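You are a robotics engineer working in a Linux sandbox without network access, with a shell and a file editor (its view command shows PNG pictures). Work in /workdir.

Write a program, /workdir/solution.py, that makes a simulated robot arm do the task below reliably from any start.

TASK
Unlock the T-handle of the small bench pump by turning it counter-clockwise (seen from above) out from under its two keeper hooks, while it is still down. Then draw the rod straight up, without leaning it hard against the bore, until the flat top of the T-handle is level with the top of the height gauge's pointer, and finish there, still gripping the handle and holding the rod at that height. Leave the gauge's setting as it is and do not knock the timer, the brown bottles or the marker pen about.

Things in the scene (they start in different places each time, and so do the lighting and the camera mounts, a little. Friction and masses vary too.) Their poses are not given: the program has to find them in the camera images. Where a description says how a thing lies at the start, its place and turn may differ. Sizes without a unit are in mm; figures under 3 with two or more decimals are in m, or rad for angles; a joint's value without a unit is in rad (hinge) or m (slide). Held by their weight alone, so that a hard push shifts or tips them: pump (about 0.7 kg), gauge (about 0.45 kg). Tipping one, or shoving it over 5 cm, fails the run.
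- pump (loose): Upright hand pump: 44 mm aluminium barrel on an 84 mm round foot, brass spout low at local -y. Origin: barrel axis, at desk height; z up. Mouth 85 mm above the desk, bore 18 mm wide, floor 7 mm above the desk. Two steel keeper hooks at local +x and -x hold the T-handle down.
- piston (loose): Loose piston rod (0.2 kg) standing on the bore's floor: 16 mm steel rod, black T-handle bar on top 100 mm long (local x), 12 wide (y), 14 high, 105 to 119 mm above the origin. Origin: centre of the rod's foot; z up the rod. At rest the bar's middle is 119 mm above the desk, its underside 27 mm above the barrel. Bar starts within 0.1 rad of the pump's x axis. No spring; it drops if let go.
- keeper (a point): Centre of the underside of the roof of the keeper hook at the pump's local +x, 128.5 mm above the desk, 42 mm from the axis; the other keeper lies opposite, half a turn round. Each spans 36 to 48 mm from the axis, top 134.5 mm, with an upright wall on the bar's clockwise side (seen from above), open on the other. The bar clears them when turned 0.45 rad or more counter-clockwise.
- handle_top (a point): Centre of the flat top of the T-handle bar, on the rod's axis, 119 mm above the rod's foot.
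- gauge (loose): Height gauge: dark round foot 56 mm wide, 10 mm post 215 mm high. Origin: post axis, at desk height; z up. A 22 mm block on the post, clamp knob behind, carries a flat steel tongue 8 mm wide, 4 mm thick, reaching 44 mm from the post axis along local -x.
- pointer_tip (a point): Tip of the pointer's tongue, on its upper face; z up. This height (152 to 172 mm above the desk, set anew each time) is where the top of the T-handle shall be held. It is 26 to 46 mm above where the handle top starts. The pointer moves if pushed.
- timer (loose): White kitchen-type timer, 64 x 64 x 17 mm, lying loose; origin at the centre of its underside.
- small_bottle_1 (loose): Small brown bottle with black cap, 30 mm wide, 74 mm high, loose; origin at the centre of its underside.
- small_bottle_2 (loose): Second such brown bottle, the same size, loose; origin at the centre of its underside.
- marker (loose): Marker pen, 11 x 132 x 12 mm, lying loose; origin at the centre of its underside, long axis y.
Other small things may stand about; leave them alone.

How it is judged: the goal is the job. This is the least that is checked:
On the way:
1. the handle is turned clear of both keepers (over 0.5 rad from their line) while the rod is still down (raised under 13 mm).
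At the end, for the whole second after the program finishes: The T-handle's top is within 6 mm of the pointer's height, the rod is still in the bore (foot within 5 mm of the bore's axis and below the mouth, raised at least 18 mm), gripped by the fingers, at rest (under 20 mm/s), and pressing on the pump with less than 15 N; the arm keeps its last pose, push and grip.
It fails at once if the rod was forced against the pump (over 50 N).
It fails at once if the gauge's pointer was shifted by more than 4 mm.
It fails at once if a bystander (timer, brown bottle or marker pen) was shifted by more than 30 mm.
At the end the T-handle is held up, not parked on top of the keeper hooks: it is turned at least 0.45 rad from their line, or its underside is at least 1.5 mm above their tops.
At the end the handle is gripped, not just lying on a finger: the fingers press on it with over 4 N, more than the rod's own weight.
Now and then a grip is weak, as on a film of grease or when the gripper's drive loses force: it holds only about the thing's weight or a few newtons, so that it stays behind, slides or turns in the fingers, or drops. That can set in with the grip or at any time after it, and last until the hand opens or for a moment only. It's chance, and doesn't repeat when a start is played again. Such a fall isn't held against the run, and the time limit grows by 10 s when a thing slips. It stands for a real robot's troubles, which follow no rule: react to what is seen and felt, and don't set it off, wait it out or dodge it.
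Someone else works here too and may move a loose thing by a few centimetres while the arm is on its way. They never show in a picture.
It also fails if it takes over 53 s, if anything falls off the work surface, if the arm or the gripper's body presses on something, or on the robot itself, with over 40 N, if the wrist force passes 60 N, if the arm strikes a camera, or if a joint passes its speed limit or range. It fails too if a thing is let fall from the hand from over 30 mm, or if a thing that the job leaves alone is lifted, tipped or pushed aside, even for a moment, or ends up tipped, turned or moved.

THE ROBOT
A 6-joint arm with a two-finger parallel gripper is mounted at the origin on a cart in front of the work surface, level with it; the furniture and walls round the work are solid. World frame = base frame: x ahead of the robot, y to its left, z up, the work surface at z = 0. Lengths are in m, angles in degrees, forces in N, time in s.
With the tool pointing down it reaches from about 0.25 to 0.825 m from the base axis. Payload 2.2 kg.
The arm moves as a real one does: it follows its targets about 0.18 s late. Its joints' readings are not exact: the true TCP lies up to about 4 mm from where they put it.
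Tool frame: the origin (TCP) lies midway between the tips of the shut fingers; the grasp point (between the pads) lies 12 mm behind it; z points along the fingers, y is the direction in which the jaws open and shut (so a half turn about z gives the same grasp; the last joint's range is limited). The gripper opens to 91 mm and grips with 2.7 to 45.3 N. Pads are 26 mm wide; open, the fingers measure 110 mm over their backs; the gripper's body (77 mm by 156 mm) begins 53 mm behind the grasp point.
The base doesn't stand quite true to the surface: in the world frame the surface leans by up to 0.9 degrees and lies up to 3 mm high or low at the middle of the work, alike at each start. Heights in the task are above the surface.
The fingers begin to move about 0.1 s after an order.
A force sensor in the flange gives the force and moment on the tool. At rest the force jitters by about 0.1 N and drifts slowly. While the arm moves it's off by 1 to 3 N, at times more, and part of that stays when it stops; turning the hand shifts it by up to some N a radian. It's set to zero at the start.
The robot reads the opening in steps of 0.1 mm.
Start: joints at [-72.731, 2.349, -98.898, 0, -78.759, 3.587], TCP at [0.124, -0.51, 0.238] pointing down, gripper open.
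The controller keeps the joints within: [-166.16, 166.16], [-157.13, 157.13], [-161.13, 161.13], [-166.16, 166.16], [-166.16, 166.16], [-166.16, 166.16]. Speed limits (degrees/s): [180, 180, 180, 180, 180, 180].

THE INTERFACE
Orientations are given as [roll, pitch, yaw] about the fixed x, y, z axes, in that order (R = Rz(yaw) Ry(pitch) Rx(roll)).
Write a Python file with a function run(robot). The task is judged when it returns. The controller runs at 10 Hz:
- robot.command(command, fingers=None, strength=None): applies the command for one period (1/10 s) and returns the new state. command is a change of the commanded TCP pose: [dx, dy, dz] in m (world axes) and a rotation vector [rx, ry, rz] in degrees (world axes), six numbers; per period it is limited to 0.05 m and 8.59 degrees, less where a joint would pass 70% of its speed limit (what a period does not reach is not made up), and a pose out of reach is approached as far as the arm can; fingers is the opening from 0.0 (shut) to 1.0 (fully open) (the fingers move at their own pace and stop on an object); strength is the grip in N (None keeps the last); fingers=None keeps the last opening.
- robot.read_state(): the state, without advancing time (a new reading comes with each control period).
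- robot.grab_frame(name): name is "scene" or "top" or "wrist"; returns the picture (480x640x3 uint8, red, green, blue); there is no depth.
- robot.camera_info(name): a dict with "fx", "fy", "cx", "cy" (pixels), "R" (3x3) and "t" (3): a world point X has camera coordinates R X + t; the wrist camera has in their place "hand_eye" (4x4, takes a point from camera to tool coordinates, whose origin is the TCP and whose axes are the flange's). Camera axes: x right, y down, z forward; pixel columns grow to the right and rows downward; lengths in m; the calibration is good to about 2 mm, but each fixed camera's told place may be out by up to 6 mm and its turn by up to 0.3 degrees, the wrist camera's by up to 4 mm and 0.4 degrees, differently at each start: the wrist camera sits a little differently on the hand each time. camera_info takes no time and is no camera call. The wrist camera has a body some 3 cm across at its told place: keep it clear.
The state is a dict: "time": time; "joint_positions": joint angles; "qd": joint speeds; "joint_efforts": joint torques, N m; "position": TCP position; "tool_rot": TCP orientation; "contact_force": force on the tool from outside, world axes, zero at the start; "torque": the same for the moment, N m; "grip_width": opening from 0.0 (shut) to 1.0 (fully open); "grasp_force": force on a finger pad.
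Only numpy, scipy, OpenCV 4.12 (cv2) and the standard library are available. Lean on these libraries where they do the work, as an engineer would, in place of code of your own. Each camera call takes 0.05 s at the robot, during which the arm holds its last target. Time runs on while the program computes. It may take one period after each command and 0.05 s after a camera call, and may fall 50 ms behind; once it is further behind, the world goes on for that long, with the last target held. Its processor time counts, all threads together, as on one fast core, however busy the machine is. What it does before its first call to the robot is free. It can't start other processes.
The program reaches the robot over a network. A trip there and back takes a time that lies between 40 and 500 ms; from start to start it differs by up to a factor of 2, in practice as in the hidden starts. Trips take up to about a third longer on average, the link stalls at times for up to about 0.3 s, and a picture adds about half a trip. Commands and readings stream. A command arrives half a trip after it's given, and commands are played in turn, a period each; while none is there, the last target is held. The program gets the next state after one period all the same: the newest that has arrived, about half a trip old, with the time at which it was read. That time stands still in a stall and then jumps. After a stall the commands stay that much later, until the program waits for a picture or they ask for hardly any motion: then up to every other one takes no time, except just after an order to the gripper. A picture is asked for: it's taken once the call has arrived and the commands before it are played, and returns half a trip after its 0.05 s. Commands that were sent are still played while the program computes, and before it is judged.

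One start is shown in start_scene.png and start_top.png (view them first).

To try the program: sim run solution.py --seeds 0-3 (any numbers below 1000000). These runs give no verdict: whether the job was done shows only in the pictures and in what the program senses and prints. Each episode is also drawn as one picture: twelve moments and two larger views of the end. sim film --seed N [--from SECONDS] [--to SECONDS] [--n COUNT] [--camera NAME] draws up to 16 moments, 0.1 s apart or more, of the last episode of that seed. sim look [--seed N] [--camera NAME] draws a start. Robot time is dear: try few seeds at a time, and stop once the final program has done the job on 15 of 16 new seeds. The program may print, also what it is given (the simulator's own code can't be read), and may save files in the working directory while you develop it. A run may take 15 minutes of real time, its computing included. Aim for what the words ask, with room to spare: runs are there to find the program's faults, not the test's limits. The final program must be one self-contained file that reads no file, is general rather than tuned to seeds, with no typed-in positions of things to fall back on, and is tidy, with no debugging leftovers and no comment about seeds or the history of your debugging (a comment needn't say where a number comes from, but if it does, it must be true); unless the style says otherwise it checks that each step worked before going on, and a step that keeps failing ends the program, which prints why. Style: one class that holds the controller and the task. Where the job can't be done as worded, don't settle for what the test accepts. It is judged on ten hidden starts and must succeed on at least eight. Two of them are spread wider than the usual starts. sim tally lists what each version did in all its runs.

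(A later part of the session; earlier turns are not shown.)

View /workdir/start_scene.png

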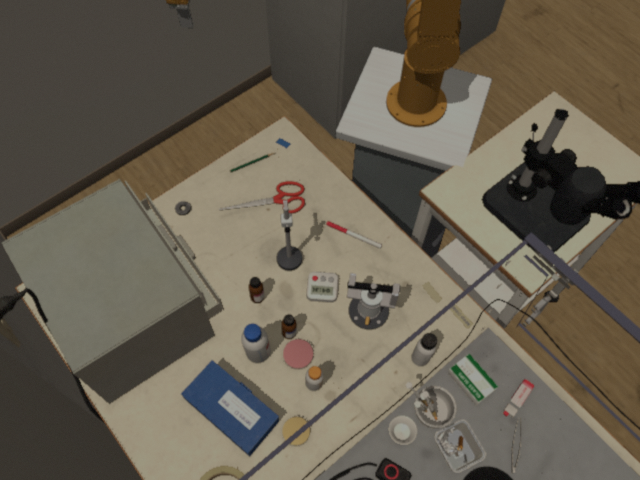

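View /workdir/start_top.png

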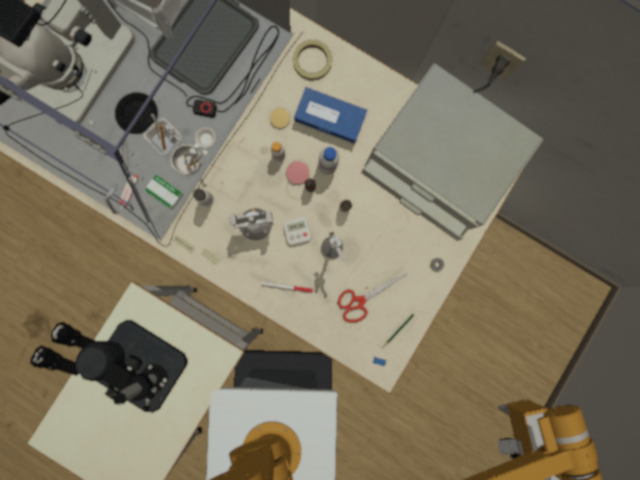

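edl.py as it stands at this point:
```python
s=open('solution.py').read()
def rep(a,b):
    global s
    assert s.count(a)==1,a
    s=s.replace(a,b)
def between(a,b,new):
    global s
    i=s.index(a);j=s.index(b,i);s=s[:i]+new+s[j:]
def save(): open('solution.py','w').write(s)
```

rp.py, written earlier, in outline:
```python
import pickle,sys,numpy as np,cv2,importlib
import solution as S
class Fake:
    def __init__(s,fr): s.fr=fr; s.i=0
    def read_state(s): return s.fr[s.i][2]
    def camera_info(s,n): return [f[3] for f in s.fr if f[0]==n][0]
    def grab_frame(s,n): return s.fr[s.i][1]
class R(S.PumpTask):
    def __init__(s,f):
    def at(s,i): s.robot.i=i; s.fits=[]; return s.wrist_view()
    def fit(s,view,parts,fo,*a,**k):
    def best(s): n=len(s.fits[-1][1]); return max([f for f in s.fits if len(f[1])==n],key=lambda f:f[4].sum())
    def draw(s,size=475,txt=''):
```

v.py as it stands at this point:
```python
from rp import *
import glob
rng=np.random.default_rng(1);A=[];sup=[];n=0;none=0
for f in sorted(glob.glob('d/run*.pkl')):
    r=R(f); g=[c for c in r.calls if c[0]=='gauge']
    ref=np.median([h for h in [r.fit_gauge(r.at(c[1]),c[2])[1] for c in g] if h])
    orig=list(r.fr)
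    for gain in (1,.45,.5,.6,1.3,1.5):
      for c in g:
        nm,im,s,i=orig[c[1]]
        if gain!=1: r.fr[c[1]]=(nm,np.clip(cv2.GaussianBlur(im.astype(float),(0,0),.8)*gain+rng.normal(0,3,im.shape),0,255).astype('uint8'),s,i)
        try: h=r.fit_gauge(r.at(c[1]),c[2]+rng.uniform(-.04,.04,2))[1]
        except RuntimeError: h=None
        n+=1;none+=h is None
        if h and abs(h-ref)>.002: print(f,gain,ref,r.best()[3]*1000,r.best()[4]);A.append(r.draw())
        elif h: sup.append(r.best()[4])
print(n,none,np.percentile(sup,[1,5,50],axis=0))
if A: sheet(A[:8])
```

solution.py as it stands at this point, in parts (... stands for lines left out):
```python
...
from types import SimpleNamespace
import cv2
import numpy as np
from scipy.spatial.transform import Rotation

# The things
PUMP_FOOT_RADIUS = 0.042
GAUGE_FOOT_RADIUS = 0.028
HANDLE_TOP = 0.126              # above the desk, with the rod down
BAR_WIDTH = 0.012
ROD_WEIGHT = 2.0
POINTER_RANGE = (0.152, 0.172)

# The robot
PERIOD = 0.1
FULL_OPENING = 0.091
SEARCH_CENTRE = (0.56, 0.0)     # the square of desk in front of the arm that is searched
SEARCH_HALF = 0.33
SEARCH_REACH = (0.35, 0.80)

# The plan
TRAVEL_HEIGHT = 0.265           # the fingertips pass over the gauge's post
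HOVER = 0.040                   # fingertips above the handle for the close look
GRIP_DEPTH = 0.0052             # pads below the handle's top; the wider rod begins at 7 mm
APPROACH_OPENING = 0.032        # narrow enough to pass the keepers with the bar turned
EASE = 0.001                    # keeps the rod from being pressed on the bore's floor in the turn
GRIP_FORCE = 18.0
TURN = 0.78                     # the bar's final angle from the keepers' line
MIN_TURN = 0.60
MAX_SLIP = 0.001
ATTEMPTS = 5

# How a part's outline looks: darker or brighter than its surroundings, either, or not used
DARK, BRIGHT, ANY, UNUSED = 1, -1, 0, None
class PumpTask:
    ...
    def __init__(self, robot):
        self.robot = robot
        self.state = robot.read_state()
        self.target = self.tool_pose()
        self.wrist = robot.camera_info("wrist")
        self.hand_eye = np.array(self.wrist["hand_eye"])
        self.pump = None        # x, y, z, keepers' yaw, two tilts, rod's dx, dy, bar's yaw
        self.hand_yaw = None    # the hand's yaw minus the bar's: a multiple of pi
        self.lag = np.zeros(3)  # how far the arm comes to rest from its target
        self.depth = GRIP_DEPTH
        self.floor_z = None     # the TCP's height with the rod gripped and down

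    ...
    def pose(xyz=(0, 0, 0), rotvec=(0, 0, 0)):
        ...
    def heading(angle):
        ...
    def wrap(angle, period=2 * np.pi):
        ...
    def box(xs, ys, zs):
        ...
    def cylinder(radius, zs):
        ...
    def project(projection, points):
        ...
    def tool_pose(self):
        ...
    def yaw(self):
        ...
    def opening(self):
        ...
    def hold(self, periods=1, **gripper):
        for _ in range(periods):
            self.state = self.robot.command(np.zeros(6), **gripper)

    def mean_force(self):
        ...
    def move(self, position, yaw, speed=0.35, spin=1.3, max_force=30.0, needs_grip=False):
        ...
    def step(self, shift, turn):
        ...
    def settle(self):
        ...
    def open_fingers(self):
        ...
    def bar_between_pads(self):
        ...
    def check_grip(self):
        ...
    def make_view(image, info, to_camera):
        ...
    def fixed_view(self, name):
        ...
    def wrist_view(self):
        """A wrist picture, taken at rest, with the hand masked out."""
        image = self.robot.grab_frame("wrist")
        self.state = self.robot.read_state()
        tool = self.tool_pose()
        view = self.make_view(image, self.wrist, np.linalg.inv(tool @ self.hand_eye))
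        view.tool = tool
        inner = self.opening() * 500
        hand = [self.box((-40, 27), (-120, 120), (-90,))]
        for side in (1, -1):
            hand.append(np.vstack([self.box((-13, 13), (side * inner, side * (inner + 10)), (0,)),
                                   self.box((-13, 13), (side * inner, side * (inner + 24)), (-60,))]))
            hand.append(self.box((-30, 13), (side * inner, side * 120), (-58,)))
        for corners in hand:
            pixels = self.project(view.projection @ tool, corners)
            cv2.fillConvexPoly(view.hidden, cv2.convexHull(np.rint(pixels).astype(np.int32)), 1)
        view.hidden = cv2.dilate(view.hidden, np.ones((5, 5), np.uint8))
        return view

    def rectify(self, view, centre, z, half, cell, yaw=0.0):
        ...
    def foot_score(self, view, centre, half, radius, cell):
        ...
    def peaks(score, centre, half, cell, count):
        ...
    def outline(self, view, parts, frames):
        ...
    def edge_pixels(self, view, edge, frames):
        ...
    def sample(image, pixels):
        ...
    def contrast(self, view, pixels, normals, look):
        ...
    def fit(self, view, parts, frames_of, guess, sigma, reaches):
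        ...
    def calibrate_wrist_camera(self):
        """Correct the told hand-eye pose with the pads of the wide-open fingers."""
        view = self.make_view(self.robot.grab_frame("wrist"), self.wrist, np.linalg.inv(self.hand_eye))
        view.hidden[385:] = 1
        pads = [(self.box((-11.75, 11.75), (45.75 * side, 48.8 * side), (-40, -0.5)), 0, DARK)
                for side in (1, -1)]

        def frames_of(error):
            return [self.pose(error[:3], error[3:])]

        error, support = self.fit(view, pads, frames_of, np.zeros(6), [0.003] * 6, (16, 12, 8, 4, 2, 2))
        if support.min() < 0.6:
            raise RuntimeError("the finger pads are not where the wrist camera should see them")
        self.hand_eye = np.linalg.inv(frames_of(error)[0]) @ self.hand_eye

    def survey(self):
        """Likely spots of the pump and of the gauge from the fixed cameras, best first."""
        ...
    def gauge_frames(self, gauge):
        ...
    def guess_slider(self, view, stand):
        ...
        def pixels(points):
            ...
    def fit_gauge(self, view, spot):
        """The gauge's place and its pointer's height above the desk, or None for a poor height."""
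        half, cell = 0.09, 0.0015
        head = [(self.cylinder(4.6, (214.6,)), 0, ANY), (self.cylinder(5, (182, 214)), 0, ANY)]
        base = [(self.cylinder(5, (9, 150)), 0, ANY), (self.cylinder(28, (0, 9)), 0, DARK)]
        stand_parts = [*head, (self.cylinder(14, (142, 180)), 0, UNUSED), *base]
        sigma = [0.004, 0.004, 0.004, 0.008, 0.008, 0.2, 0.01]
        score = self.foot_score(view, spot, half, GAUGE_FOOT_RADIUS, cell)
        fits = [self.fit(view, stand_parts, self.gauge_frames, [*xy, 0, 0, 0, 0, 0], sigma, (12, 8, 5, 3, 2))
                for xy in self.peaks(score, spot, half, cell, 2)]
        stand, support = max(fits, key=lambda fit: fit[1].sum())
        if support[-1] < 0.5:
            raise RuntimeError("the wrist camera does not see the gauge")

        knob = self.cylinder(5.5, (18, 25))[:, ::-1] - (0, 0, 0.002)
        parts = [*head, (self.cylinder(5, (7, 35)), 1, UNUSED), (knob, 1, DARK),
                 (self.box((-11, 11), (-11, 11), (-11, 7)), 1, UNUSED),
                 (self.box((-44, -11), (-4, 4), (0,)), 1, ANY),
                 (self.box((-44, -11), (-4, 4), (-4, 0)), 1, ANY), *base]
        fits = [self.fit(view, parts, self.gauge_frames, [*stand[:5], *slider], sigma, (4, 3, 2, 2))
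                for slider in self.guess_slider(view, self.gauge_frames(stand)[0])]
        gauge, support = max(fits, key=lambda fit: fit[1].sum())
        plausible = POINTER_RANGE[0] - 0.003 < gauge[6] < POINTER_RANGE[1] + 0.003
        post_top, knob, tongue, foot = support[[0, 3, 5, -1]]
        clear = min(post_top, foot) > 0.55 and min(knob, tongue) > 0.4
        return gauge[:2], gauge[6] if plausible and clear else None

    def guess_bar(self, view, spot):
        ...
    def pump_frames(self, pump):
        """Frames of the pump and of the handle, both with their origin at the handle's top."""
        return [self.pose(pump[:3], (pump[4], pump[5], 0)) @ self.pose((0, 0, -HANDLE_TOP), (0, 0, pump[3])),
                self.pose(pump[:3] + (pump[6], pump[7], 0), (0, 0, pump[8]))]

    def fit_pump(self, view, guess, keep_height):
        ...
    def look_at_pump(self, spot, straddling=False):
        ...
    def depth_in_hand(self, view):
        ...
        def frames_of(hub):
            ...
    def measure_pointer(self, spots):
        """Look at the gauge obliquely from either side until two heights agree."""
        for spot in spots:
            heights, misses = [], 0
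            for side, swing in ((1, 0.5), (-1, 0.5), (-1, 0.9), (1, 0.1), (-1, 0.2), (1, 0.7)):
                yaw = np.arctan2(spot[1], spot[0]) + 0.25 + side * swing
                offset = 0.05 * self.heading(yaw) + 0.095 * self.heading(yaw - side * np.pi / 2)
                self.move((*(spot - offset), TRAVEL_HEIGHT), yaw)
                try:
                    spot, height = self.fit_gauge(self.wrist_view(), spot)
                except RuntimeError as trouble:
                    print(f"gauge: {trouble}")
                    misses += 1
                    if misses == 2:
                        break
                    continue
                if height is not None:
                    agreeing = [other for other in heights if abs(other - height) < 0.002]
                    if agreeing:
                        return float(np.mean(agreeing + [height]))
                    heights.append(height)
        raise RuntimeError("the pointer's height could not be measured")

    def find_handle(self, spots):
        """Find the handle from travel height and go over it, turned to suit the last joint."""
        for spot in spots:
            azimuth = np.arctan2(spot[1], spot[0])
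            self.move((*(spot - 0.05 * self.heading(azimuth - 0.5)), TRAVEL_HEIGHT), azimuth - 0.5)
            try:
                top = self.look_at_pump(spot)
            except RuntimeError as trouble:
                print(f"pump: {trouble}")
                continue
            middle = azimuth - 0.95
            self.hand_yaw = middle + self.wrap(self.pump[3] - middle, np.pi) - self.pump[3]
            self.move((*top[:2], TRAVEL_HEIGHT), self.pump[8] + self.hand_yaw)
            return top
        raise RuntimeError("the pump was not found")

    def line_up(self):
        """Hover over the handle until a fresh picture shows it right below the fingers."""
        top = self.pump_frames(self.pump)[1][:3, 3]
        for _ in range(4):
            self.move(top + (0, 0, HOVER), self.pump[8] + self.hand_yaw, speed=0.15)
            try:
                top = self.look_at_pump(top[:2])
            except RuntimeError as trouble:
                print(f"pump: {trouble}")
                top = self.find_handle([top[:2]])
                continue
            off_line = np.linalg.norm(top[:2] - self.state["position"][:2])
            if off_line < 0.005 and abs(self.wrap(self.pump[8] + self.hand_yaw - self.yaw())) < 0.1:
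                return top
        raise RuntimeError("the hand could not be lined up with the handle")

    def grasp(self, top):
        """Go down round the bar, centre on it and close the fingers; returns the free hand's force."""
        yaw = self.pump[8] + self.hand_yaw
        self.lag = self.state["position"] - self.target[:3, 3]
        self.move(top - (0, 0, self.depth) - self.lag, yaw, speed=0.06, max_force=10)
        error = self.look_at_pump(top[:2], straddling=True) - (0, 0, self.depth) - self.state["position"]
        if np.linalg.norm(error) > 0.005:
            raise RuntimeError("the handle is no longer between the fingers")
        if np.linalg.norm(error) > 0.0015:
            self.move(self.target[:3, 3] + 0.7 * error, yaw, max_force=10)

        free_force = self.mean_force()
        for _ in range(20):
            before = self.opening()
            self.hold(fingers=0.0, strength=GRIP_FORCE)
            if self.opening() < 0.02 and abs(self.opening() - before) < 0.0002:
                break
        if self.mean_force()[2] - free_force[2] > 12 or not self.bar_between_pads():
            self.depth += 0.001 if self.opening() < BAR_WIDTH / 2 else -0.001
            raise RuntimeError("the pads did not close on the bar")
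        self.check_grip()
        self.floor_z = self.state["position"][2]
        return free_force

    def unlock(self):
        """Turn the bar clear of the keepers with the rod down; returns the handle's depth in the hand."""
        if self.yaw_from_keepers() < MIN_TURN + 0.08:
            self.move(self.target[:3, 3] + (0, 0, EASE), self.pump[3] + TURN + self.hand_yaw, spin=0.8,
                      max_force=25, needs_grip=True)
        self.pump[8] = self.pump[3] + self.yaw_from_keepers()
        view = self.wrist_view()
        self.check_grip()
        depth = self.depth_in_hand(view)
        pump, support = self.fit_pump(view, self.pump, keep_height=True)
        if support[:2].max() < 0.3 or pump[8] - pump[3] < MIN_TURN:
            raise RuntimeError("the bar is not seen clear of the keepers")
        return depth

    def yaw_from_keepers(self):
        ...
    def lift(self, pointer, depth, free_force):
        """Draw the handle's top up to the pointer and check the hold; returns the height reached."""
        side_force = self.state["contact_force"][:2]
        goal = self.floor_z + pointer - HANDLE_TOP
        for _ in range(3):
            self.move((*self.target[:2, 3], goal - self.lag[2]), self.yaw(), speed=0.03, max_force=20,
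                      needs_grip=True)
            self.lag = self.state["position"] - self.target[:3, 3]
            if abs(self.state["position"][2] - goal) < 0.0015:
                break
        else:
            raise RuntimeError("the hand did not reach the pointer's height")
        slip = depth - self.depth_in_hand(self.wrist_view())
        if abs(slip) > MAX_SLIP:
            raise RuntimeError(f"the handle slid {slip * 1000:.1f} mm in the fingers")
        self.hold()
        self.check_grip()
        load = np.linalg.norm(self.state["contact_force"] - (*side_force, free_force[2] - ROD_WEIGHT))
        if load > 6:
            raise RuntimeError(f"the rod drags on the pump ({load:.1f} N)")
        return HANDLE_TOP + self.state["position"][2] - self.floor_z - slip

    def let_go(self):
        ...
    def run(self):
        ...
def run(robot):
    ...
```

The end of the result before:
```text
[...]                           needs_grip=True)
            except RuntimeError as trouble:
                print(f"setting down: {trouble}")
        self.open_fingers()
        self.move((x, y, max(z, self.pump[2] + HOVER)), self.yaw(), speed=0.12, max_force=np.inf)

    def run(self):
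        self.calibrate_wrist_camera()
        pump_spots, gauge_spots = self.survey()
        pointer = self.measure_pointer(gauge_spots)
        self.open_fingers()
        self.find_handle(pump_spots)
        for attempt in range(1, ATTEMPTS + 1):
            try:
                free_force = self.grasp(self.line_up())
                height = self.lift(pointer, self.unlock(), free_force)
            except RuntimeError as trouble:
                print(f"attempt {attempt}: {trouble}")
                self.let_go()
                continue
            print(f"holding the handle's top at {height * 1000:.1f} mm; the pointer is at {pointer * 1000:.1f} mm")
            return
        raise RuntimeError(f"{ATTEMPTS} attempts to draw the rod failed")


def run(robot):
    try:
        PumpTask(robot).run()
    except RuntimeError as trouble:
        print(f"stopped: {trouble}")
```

```bash
cd /workdir; cat > ed.py <<'E'
from edl import *
rep('''        for _ in range(periods):
            self.state = self.robot.command(np.zeros(6), **gripper)
''','''        """Stand still for some new readings; those repeated by a stalled link do not count."""
        for _ in range(periods):
            last = self.state["time"]
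            for _ in range(10):
                self.state = self.robot.command(np.zeros(6), **gripper)
                if self.state["time"] > last:
                    break
''')
rep('''        error, support = self.fit(view, pads, frames_of, np.zeros(6), [0.003] * 6, (16, 12, 8, 4, 2, 2))
''','''        fits = [self.fit(view, pads, frames_of, [x, y, 0, 0, 0, 0], [0.003] * 6, (12, 8, 4, 2, 2))
                for x, y in ((0, 0), (0.003, 0), (-0.003, 0), (0, 0.003), (0, -0.003))]
        error, support = max(fits, key=lambda fit: fit[1].sum())
''')
rep("        view.hidden[385:] = 1\n","        view.hidden[385:] = 1   # the gripper's body\n")
rep("        inner = self.opening() * 500\n","        inner = self.opening() / 2 * 1000   # mm, like the outlines of body, fingers and slides\n")
rep('"""Frames of the pump and of the handle, both with their origin at the handle\'s top."""','"""Frames of the pump\'s base and of the handle\'s top, from parameters like self.pump."""')
rep("# x, y, z, keepers' yaw, two tilts, rod's dx, dy, bar's yaw","# axis x, y, z at the handle's top, keepers' yaw, two tilts, rod's dx, dy, bar's yaw")
rep("ROD_WEIGHT = 2.0\n","ROD_WEIGHT = 2.0                # N\n")
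rep("GRIP_FORCE = 18.0\n","GRIP_FORCE = 18.0               # N\n")
rep('''        """The gauge's place and its pointer's height above the desk, or None for a poor height."""''','''        """The gauge's place, and its pointer's height above the desk (None if not seen clearly).

        The foot and the post's top give the scale, so the arm's own errors hardly enter the height.
        """''')
rep('''        """Look at the gauge obliquely from either side until two heights agree."""''','''        """Look at the gauge obliquely, from the robot's side of it, until two heights agree."""''')
between("        for spot in spots:\n            azimuth","    def line_up",'''        for spot in spots:
            azimuth = np.arctan2(spot[1], spot[0])
            viewpoint = (*(spot - 0.05 * self.heading(azimuth - 0.5)), TRAVEL_HEIGHT)
            for yaw in (azimuth - 0.5, azimuth + 0.2):
                self.move(viewpoint, yaw)
                try:
                    top = self.look_at_pump(spot)
                except RuntimeError as trouble:
                    print(f"pump: {trouble}")
                    continue
                # Of the two equal grasps, take the one within a quarter turn of this yaw.
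                preferred = azimuth - 0.95
                self.hand_yaw = preferred + self.wrap(self.pump[3] - preferred, np.pi) - self.pump[3]
                self.move((*top[:2], TRAVEL_HEIGHT), self.pump[8] + self.hand_yaw)
                return top
        raise RuntimeError("the pump was not found")

''')
rep('''        slip = depth - self.depth_in_hand(self.wrist_view())
''','''        self.check_grip()
        slip = depth - self.depth_in_hand(self.wrist_view())
''')
save()
E
python3 ed.py
cat > v.py <<'E'
from rp import *
import glob
for f in sorted(glob.glob('d/run*.pkl')):
    r=R(f); he=pickle.load(open(f,'rb'))[3]; print((np.linalg.inv(he)[:3,3]-np.linalg.inv(r.hand_eye)[:3,3])*1000, r.best()[4])
E
python3 v.py; python3 -m pyflakes solution.py; sim run solution.py --seeds 100-107 | grep -v -e drawn -e printed
```

```text
[0.   0.   0.01] [0.97 0.86]
[ 0.   -0.   -0.01] [1.   0.92]
[-0.  0. -0.] [1.   0.88]
[-0.  0.  0.] [0.97 0.88]
[ 0. -0.  0.] [1.   0.88]
[0. 0. 0.] [0.97 0.85]
[ 0. -0.  0.] [1.   0.82]
[ 0. -0.  0.] [1.   0.89]
[-0. -0. -0.] [0.99 0.86]
[-0.    0.    0.01] [1.   0.88]
[-0. -0. -0.] [1.   0.89]
[-0.  0. -0.] [1.   0.84]
[-0. -0.  0.] [1.   0.86]
[ 0. -0. -0.] [1.   0.88]
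[-0.  0. -0.] [1.   0.88]
[0. 0. 0.] [0.97 0.86]
[ 0.   -0.01 -0.  ] [0.9  0.85]
[0. 0. 0.] [0.97 0.9 ]
[-0.    0.01  0.01] [0.7  0.86]
[-0.    0.    0.01] [1.   0.87]
[-0.  0. -0.] [0.99 0.9 ]
[-0.  0.  0.] [1.   0.85]
seed 100: ran (21.82 s, 0.41 s of it while the program computed)
  peaks (forces smoothed over 0.04 s; joint_speed as a share of its limit): {'wrist_N': 2.88, 'joint_speed': 0.38}
    holding the handle's top at 162.3 mm; the pointer is at 162.6 mm
seed 101: ran (21.04 s, 0.48 s of it while the program computed)
  peaks (forces smoothed over 0.04 s; joint_speed as a share of its limit): {'wrist_N': 2.75, 'joint_speed': 0.35}
    holding the handle's top at 151.3 mm; the pointer is at 151.7 mm
seed 102: ran (22.9 s, 0.48 s of it while the program computed)
  peaks (forces smoothed over 0.04 s; joint_speed as a share of its limit): {'wrist_N': 3.21, 'joint_speed': 0.38}
    holding the handle's top at 161.8 mm; the pointer is at 162.1 mm
seed 103: ran (21.53 s, 0.55 s of it while the program computed)
  peaks (forces smoothed over 0.04 s; joint_speed as a share of its limit): {'wrist_N': 2.99, 'joint_speed': 0.31}
    holding the handle's top at 170.6 mm; the pointer is at 170.9 mm
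seed 104: ran (22.54 s, 0.6 s of it while the program computed)
  peaks (forces smoothed over 0.04 s; joint_speed as a share of its limit): {'wrist_N': 3.5, 'joint_speed': 0.39}
    holding the handle's top at 167.4 mm; the pointer is at 167.8 mm
seed 105: ran (22.28 s, 0.57 s of it while the program computed)
  peaks (forces smoothed over 0.04 s; joint_speed as a share of its limit): {'wrist_N': 2.82, 'joint_speed': 0.36}
    holding the handle's top at 156.6 mm; the pointer is at 156.8 mm
seed 106: ran (20.89 s, 0.55 s of it while the program computed)
  peaks (forces smoothed over 0.04 s; joint_speed as a share of its limit): {'wrist_N': 3.04, 'joint_speed': 0.36}
    holding the handle's top at 153.7 mm; the pointer is at 154.1 mm
seed 107: ran (20.39 s, 0.5 s of it while the program computed)
  peaks (forces smoothed over 0.04 s; joint_speed as a share of its limit): {'wrist_N': 2.47, 'joint_speed': 0.34}
    holding the handle's top at 153.0 mm; the pointer is at 153.3 mm
8 run
```

```bash
cd /workdir; cat > v.py <<'E'
from rp import *
import glob
f=sorted(glob.glob('d/run*.pkl'))[18]; r=R(f); print(f,r.best()[3]*1000); cv2.imwrite('m.png',r.draw(1100)[330:780])
ims=[cv2.imread(sorted(glob.glob(f'pics/film_*_{s}.png'))[-1])[675:] for s in range(100,108)]
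sheet([cv2.resize(i,None,fx=.8,fy=.8) for i in ims],2,'m2.png')
E
python3 v.py
```

View /workdir/m.png

View /workdir/m2.png

```text
d/run_864274.pkl [-0.02  0.03 -1.38  2.58 -0.13  0.24]
```

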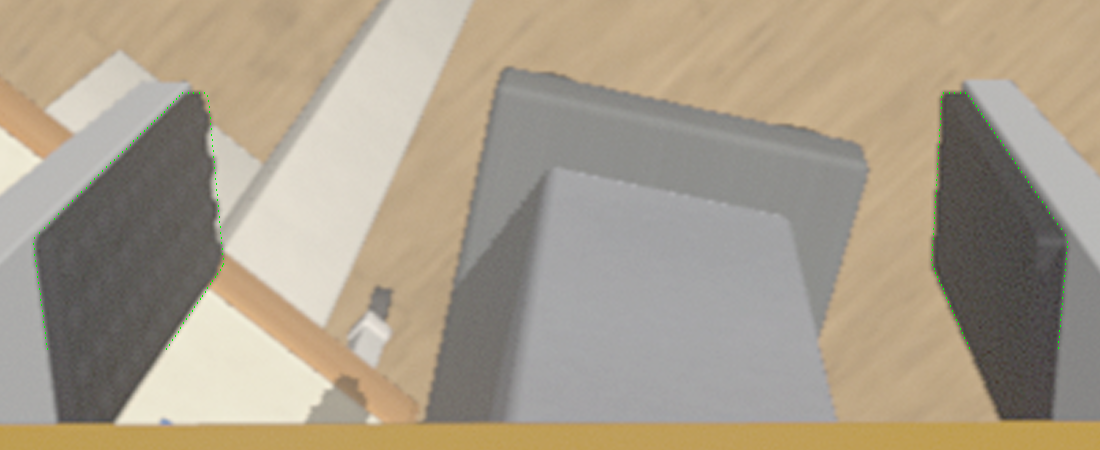

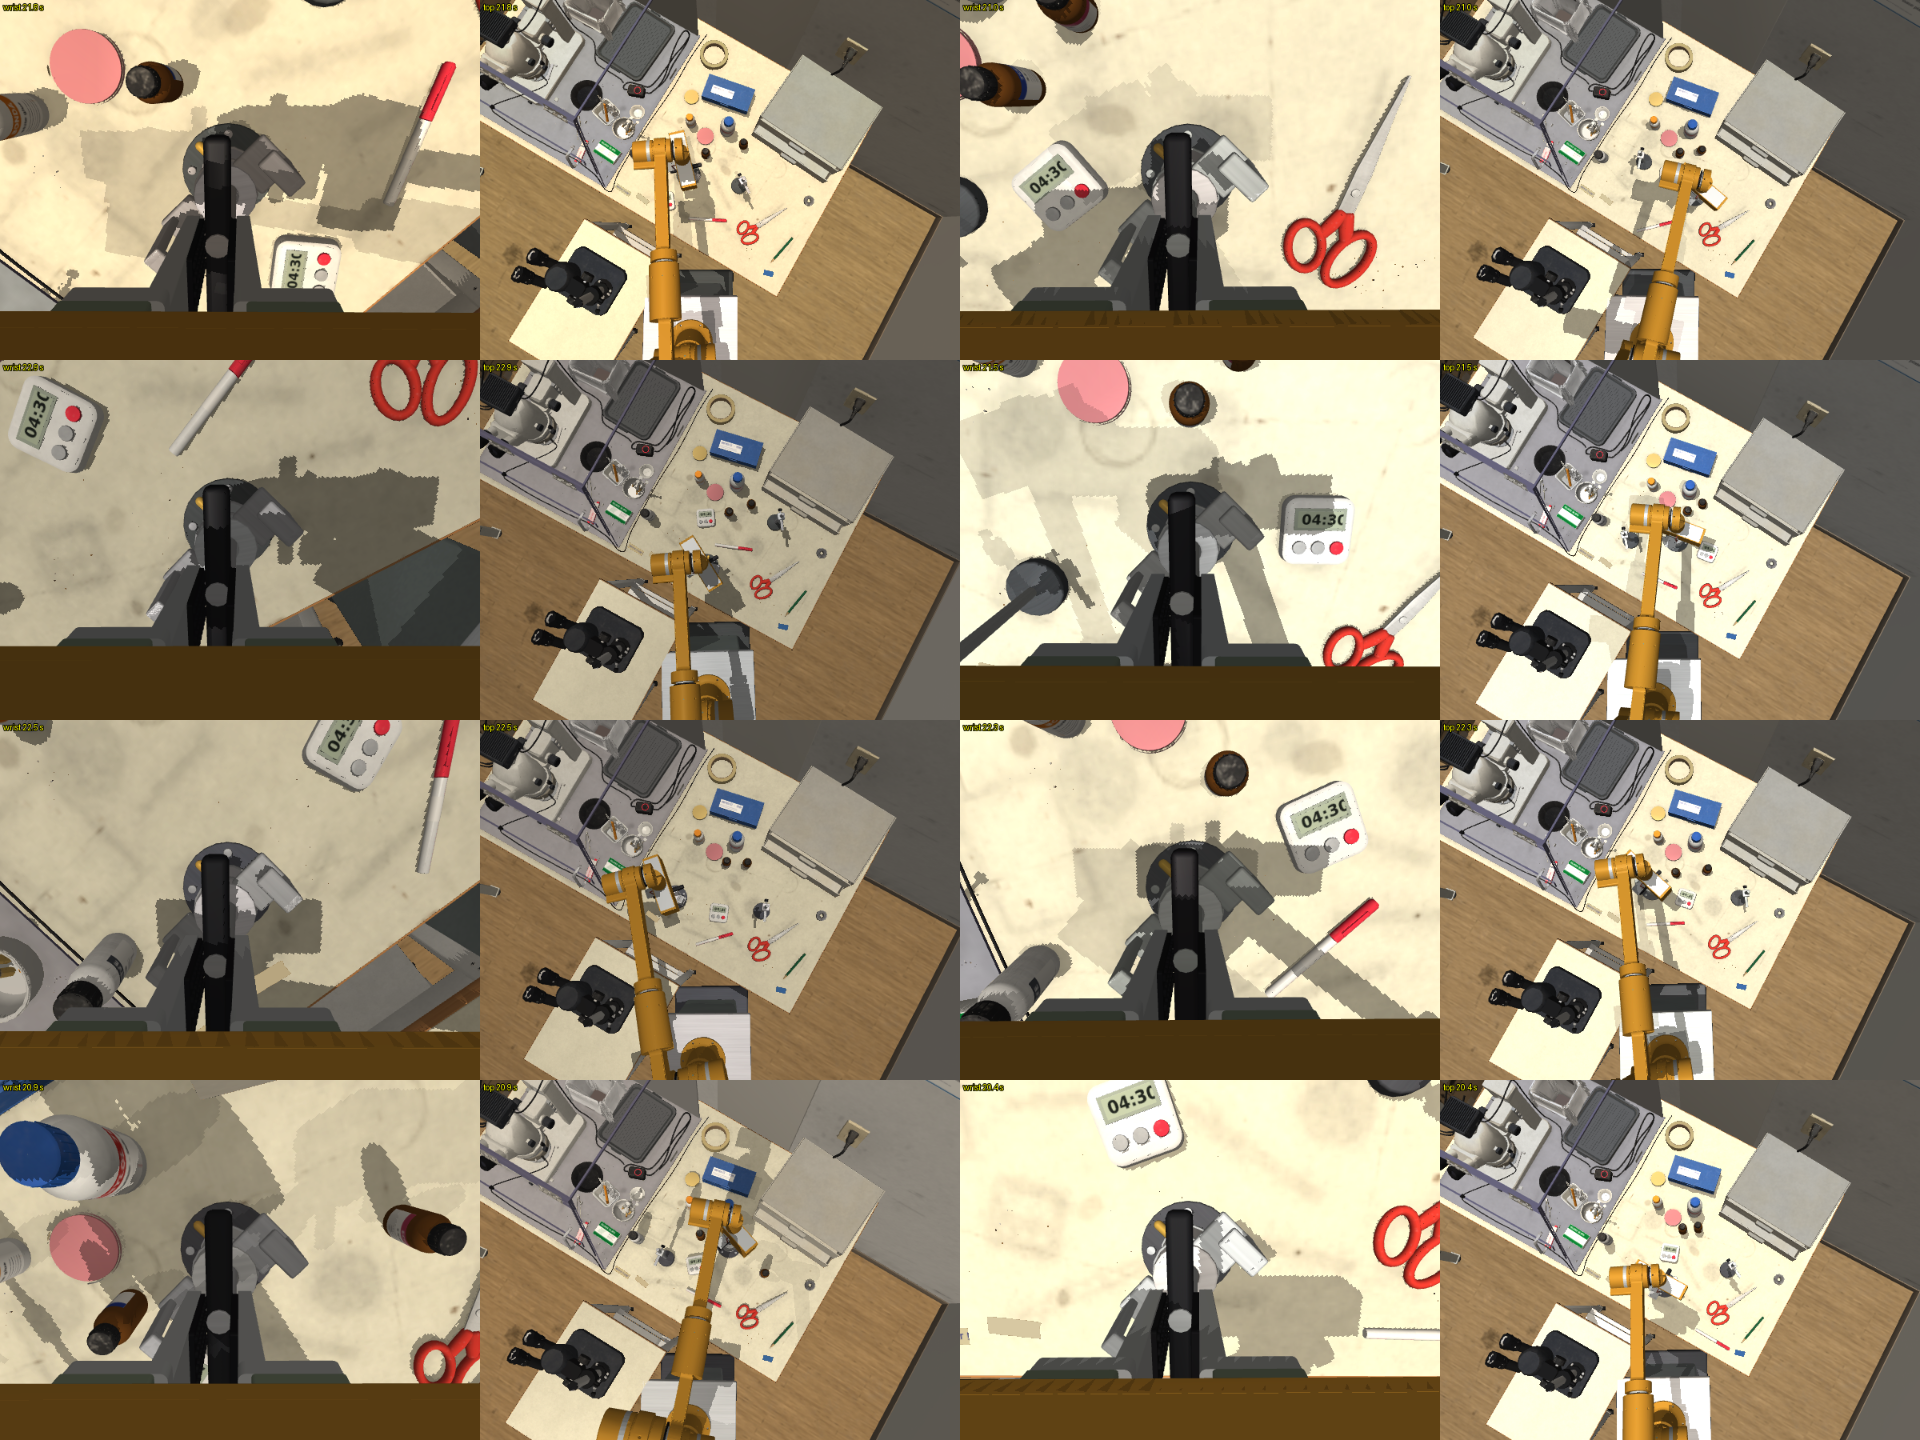

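```bash
cd /workdir; sed -i 's/if support.min() < 0.6:/if support.mean() < 0.55:/' solution.py; grep -n "support.mean" solution.py; sim run solution.py --seeds 5000-5007 | grep -v -e drawn -e printed
```

```text
348:        if support.mean() < 0.55:
seed 5000: ran (22.71 s, 0.48 s of it while the program computed)
  peaks (forces smoothed over 0.04 s; joint_speed as a share of its limit): {'wrist_N': 3.26, 'joint_speed': 0.38}
    holding the handle's top at 166.8 mm; the pointer is at 167.2 mm
seed 5001: ran (22.48 s, 0.54 s of it while the program computed)
  peaks (forces smoothed over 0.04 s; joint_speed as a share of its limit): {'wrist_N': 3.11, 'joint_speed': 0.34}
    holding the handle's top at 168.2 mm; the pointer is at 168.5 mm
seed 5002: ran (23.57 s, 0.55 s of it while the program computed)
  peaks (forces smoothed over 0.04 s; joint_speed as a share of its limit): {'wrist_N': 3.39, 'joint_speed': 0.38}
    holding the handle's top at 153.4 mm; the pointer is at 153.7 mm
seed 5003: ran (21.95 s, 0.59 s of it while the program computed)
  peaks (forces smoothed over 0.04 s; joint_speed as a share of its limit): {'wrist_N': 3.24, 'joint_speed': 0.39}
    holding the handle's top at 158.1 mm; the pointer is at 158.4 mm
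seed 5004: ran (20.47 s, 0.47 s of it while the program computed)
  peaks (forces smoothed over 0.04 s; joint_speed as a share of its limit): {'wrist_N': 3.15, 'joint_speed': 0.3}
    holding the handle's top at 156.3 mm; the pointer is at 156.7 mm
seed 5005: ran (22.24 s, 0.43 s of it while the program computed)
  peaks (forces smoothed over 0.04 s; joint_speed as a share of its limit): {'wrist_N': 3.3, 'joint_speed': 0.37}
    holding the handle's top at 163.6 mm; the pointer is at 164.0 mm
seed 5006: ran (20.75 s, 0.44 s of it while the program computed)
  peaks (forces smoothed over 0.04 s; joint_speed as a share of its limit): {'wrist_N': 3.64, 'joint_speed': 0.36}
    holding the handle's top at 154.3 mm; the pointer is at 154.7 mm
seed 5007: ran (20.48 s, 0.42 s of it while the program computed)
  peaks (forces smoothed over 0.04 s; joint_speed as a share of its limit): {'wrist_N': 2.56, 'joint_speed': 0.32}
    holding the handle's top at 154.8 mm; the pointer is at 155.1 mm
8 run
```

```bash
cd /workdir; sim run solution.py --seeds 5008-5015 | grep -v -e drawn -e printed
python3 - <<'E'
from rp import *
import glob
ims=[cv2.imread(sorted(glob.glob(f'pics/film_*_{s}.png'))[-1]) for s in range(5000,5016)]
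sheet([np.hstack([cv2.resize(i[675:,:600],(300,225)),i[:225,:300],i[450:675,900:]]) for i in ims],2,'m2.png')
E
sim tally
```

View /workdir/m2.png

```text
seed 5008: ran (21.77 s, 0.53 s of it while the program computed)
  peaks (forces smoothed over 0.04 s; joint_speed as a share of its limit): {'wrist_N': 3.31, 'joint_speed': 0.36}
    holding the handle's top at 154.3 mm; the pointer is at 154.6 mm
seed 5009: ran (22.45 s, 0.42 s of it while the program computed)
  peaks (forces smoothed over 0.04 s; joint_speed as a share of its limit): {'wrist_N': 2.82, 'joint_speed': 0.36}
    holding the handle's top at 156.0 mm; the pointer is at 156.9 mm
seed 5010: ran (21.23 s, 0.36 s of it while the program computed)
  peaks (forces smoothed over 0.04 s; joint_speed as a share of its limit): {'wrist_N': 2.63, 'joint_speed': 0.39}
    holding the handle's top at 154.5 mm; the pointer is at 155.0 mm
seed 5011: ran (22.89 s, 0.5 s of it while the program computed)
  peaks (forces smoothed over 0.04 s; joint_speed as a share of its limit): {'wrist_N': 2.98, 'joint_speed': 0.39}
    holding the handle's top at 167.3 mm; the pointer is at 167.7 mm
seed 5012: ran (21.59 s, 0.47 s of it while the program computed)
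  peaks (forces smoothed over 0.04 s; joint_speed as a share of its limit): {'wrist_N': 2.33, 'joint_speed': 0.34}
    holding the handle's top at 152.4 mm; the pointer is at 152.6 mm
seed 5013: ran (23.43 s, 0.4 s of it while the program computed)
  peaks (forces smoothed over 0.04 s; joint_speed as a share of its limit): {'wrist_N': 3.47, 'joint_speed': 0.38}
    holding the handle's top at 162.3 mm; the pointer is at 162.5 mm
seed 5014: ran (20.39 s, 0.42 s of it while the program computed)
  peaks (forces smoothed over 0.04 s; joint_speed as a share of its limit): {'wrist_N': 2.35, 'joint_speed': 0.37}
    holding the handle's top at 159.6 mm; the pointer is at 159.9 mm
seed 5015: ran (21.37 s, 0.31 s of it while the program computed)
  peaks (forces smoothed over 0.04 s; joint_speed as a share of its limit): {'wrist_N': 2.39, 'joint_speed': 0.38}
    holding the handle's top at 156.5 mm; the pointer is at 156.8 mm
8 run
versions 1-4: 16 runs
version 5, dev.py: 2 runs, on seeds 0-1; peak wrist force 2 N, highest fall 0 mm, largest shift of a thing to be left alone 0 mm
version 6, dev.py: 1 runs, on seeds 1; peak wrist force 15 N, highest fall 0 mm, largest shift of a thing to be left alone 0 mm
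version 7, dev.py: 4 runs, on seeds 2-5; peak wrist force 17 N, highest fall 4 mm, largest shift of a thing to be left alone 0 mm
version 8, dev.py: 4 runs, on seeds 6-9; peak wrist force 42 N, highest fall 0 mm, largest shift of a thing to be left alone 0 mm
version 9, dev.py: 12 runs, on seeds 8-11,20-27; peak wrist force 4 N, highest fall 0 mm, largest shift of a thing to be left alone 0 mm
version 10, dev.py: 1 runs, on seeds 30; peak wrist force 3 N, highest fall 17 mm, largest shift of a thing to be left alone 0 mm
version 11, dev.py: 1 runs, on seeds 31; peak wrist force 7 N, highest fall 4 mm, largest shift of a thing to be left alone 0 mm
version 12, dev.py: 1 runs, on seeds 32; peak wrist force 3 N, highest fall 0 mm, largest shift of a thing to be left alone 0 mm
version 13, dev.py: 1 runs, on seeds 30; peak wrist force 2 N, highest fall 17 mm, largest shift of a thing to be left alone 0 mm
version 14, dev.py: 1 runs, on seeds 31; peak wrist force 4 N, highest fall 3 mm, largest shift of a thing to be left alone 0 mm
version 15, solution.py: 8 runs, on seeds 100-107; peak wrist force 4 N, highest fall 0 mm, largest shift of a thing to be left alone 0 mm
version 16, solution.py as it stands: 16 runs, on seeds 5000-5015; peak wrist force 4 N, highest fall 0 mm, largest shift of a thing to be left alone 0 mm
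```

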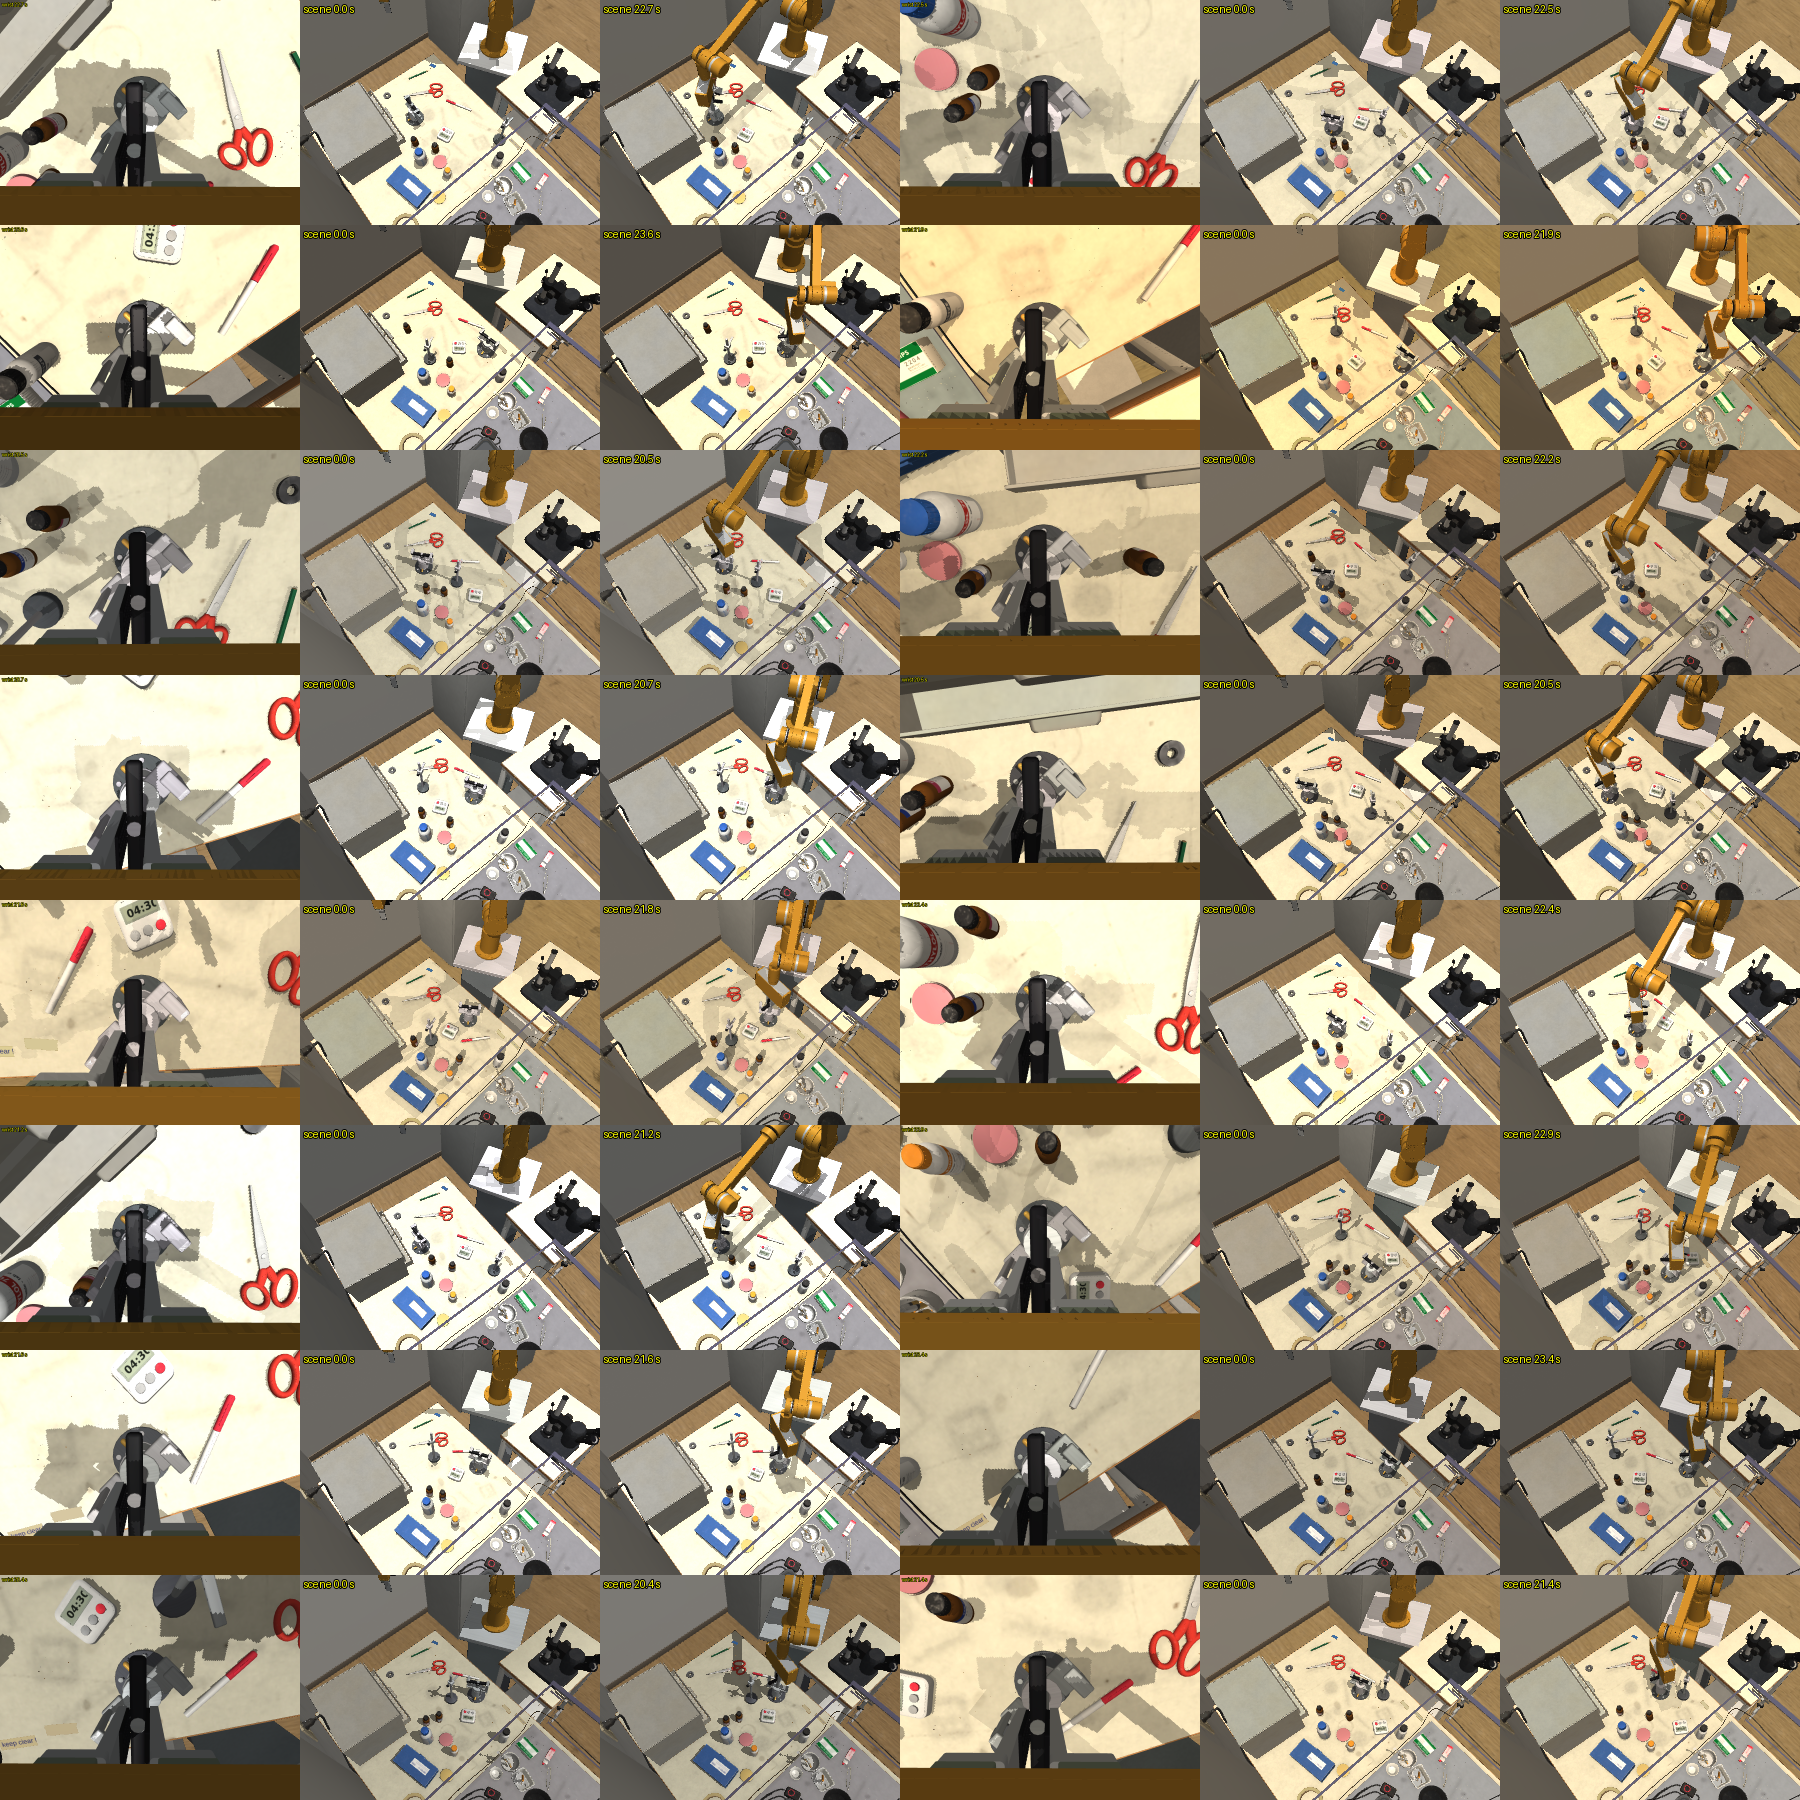

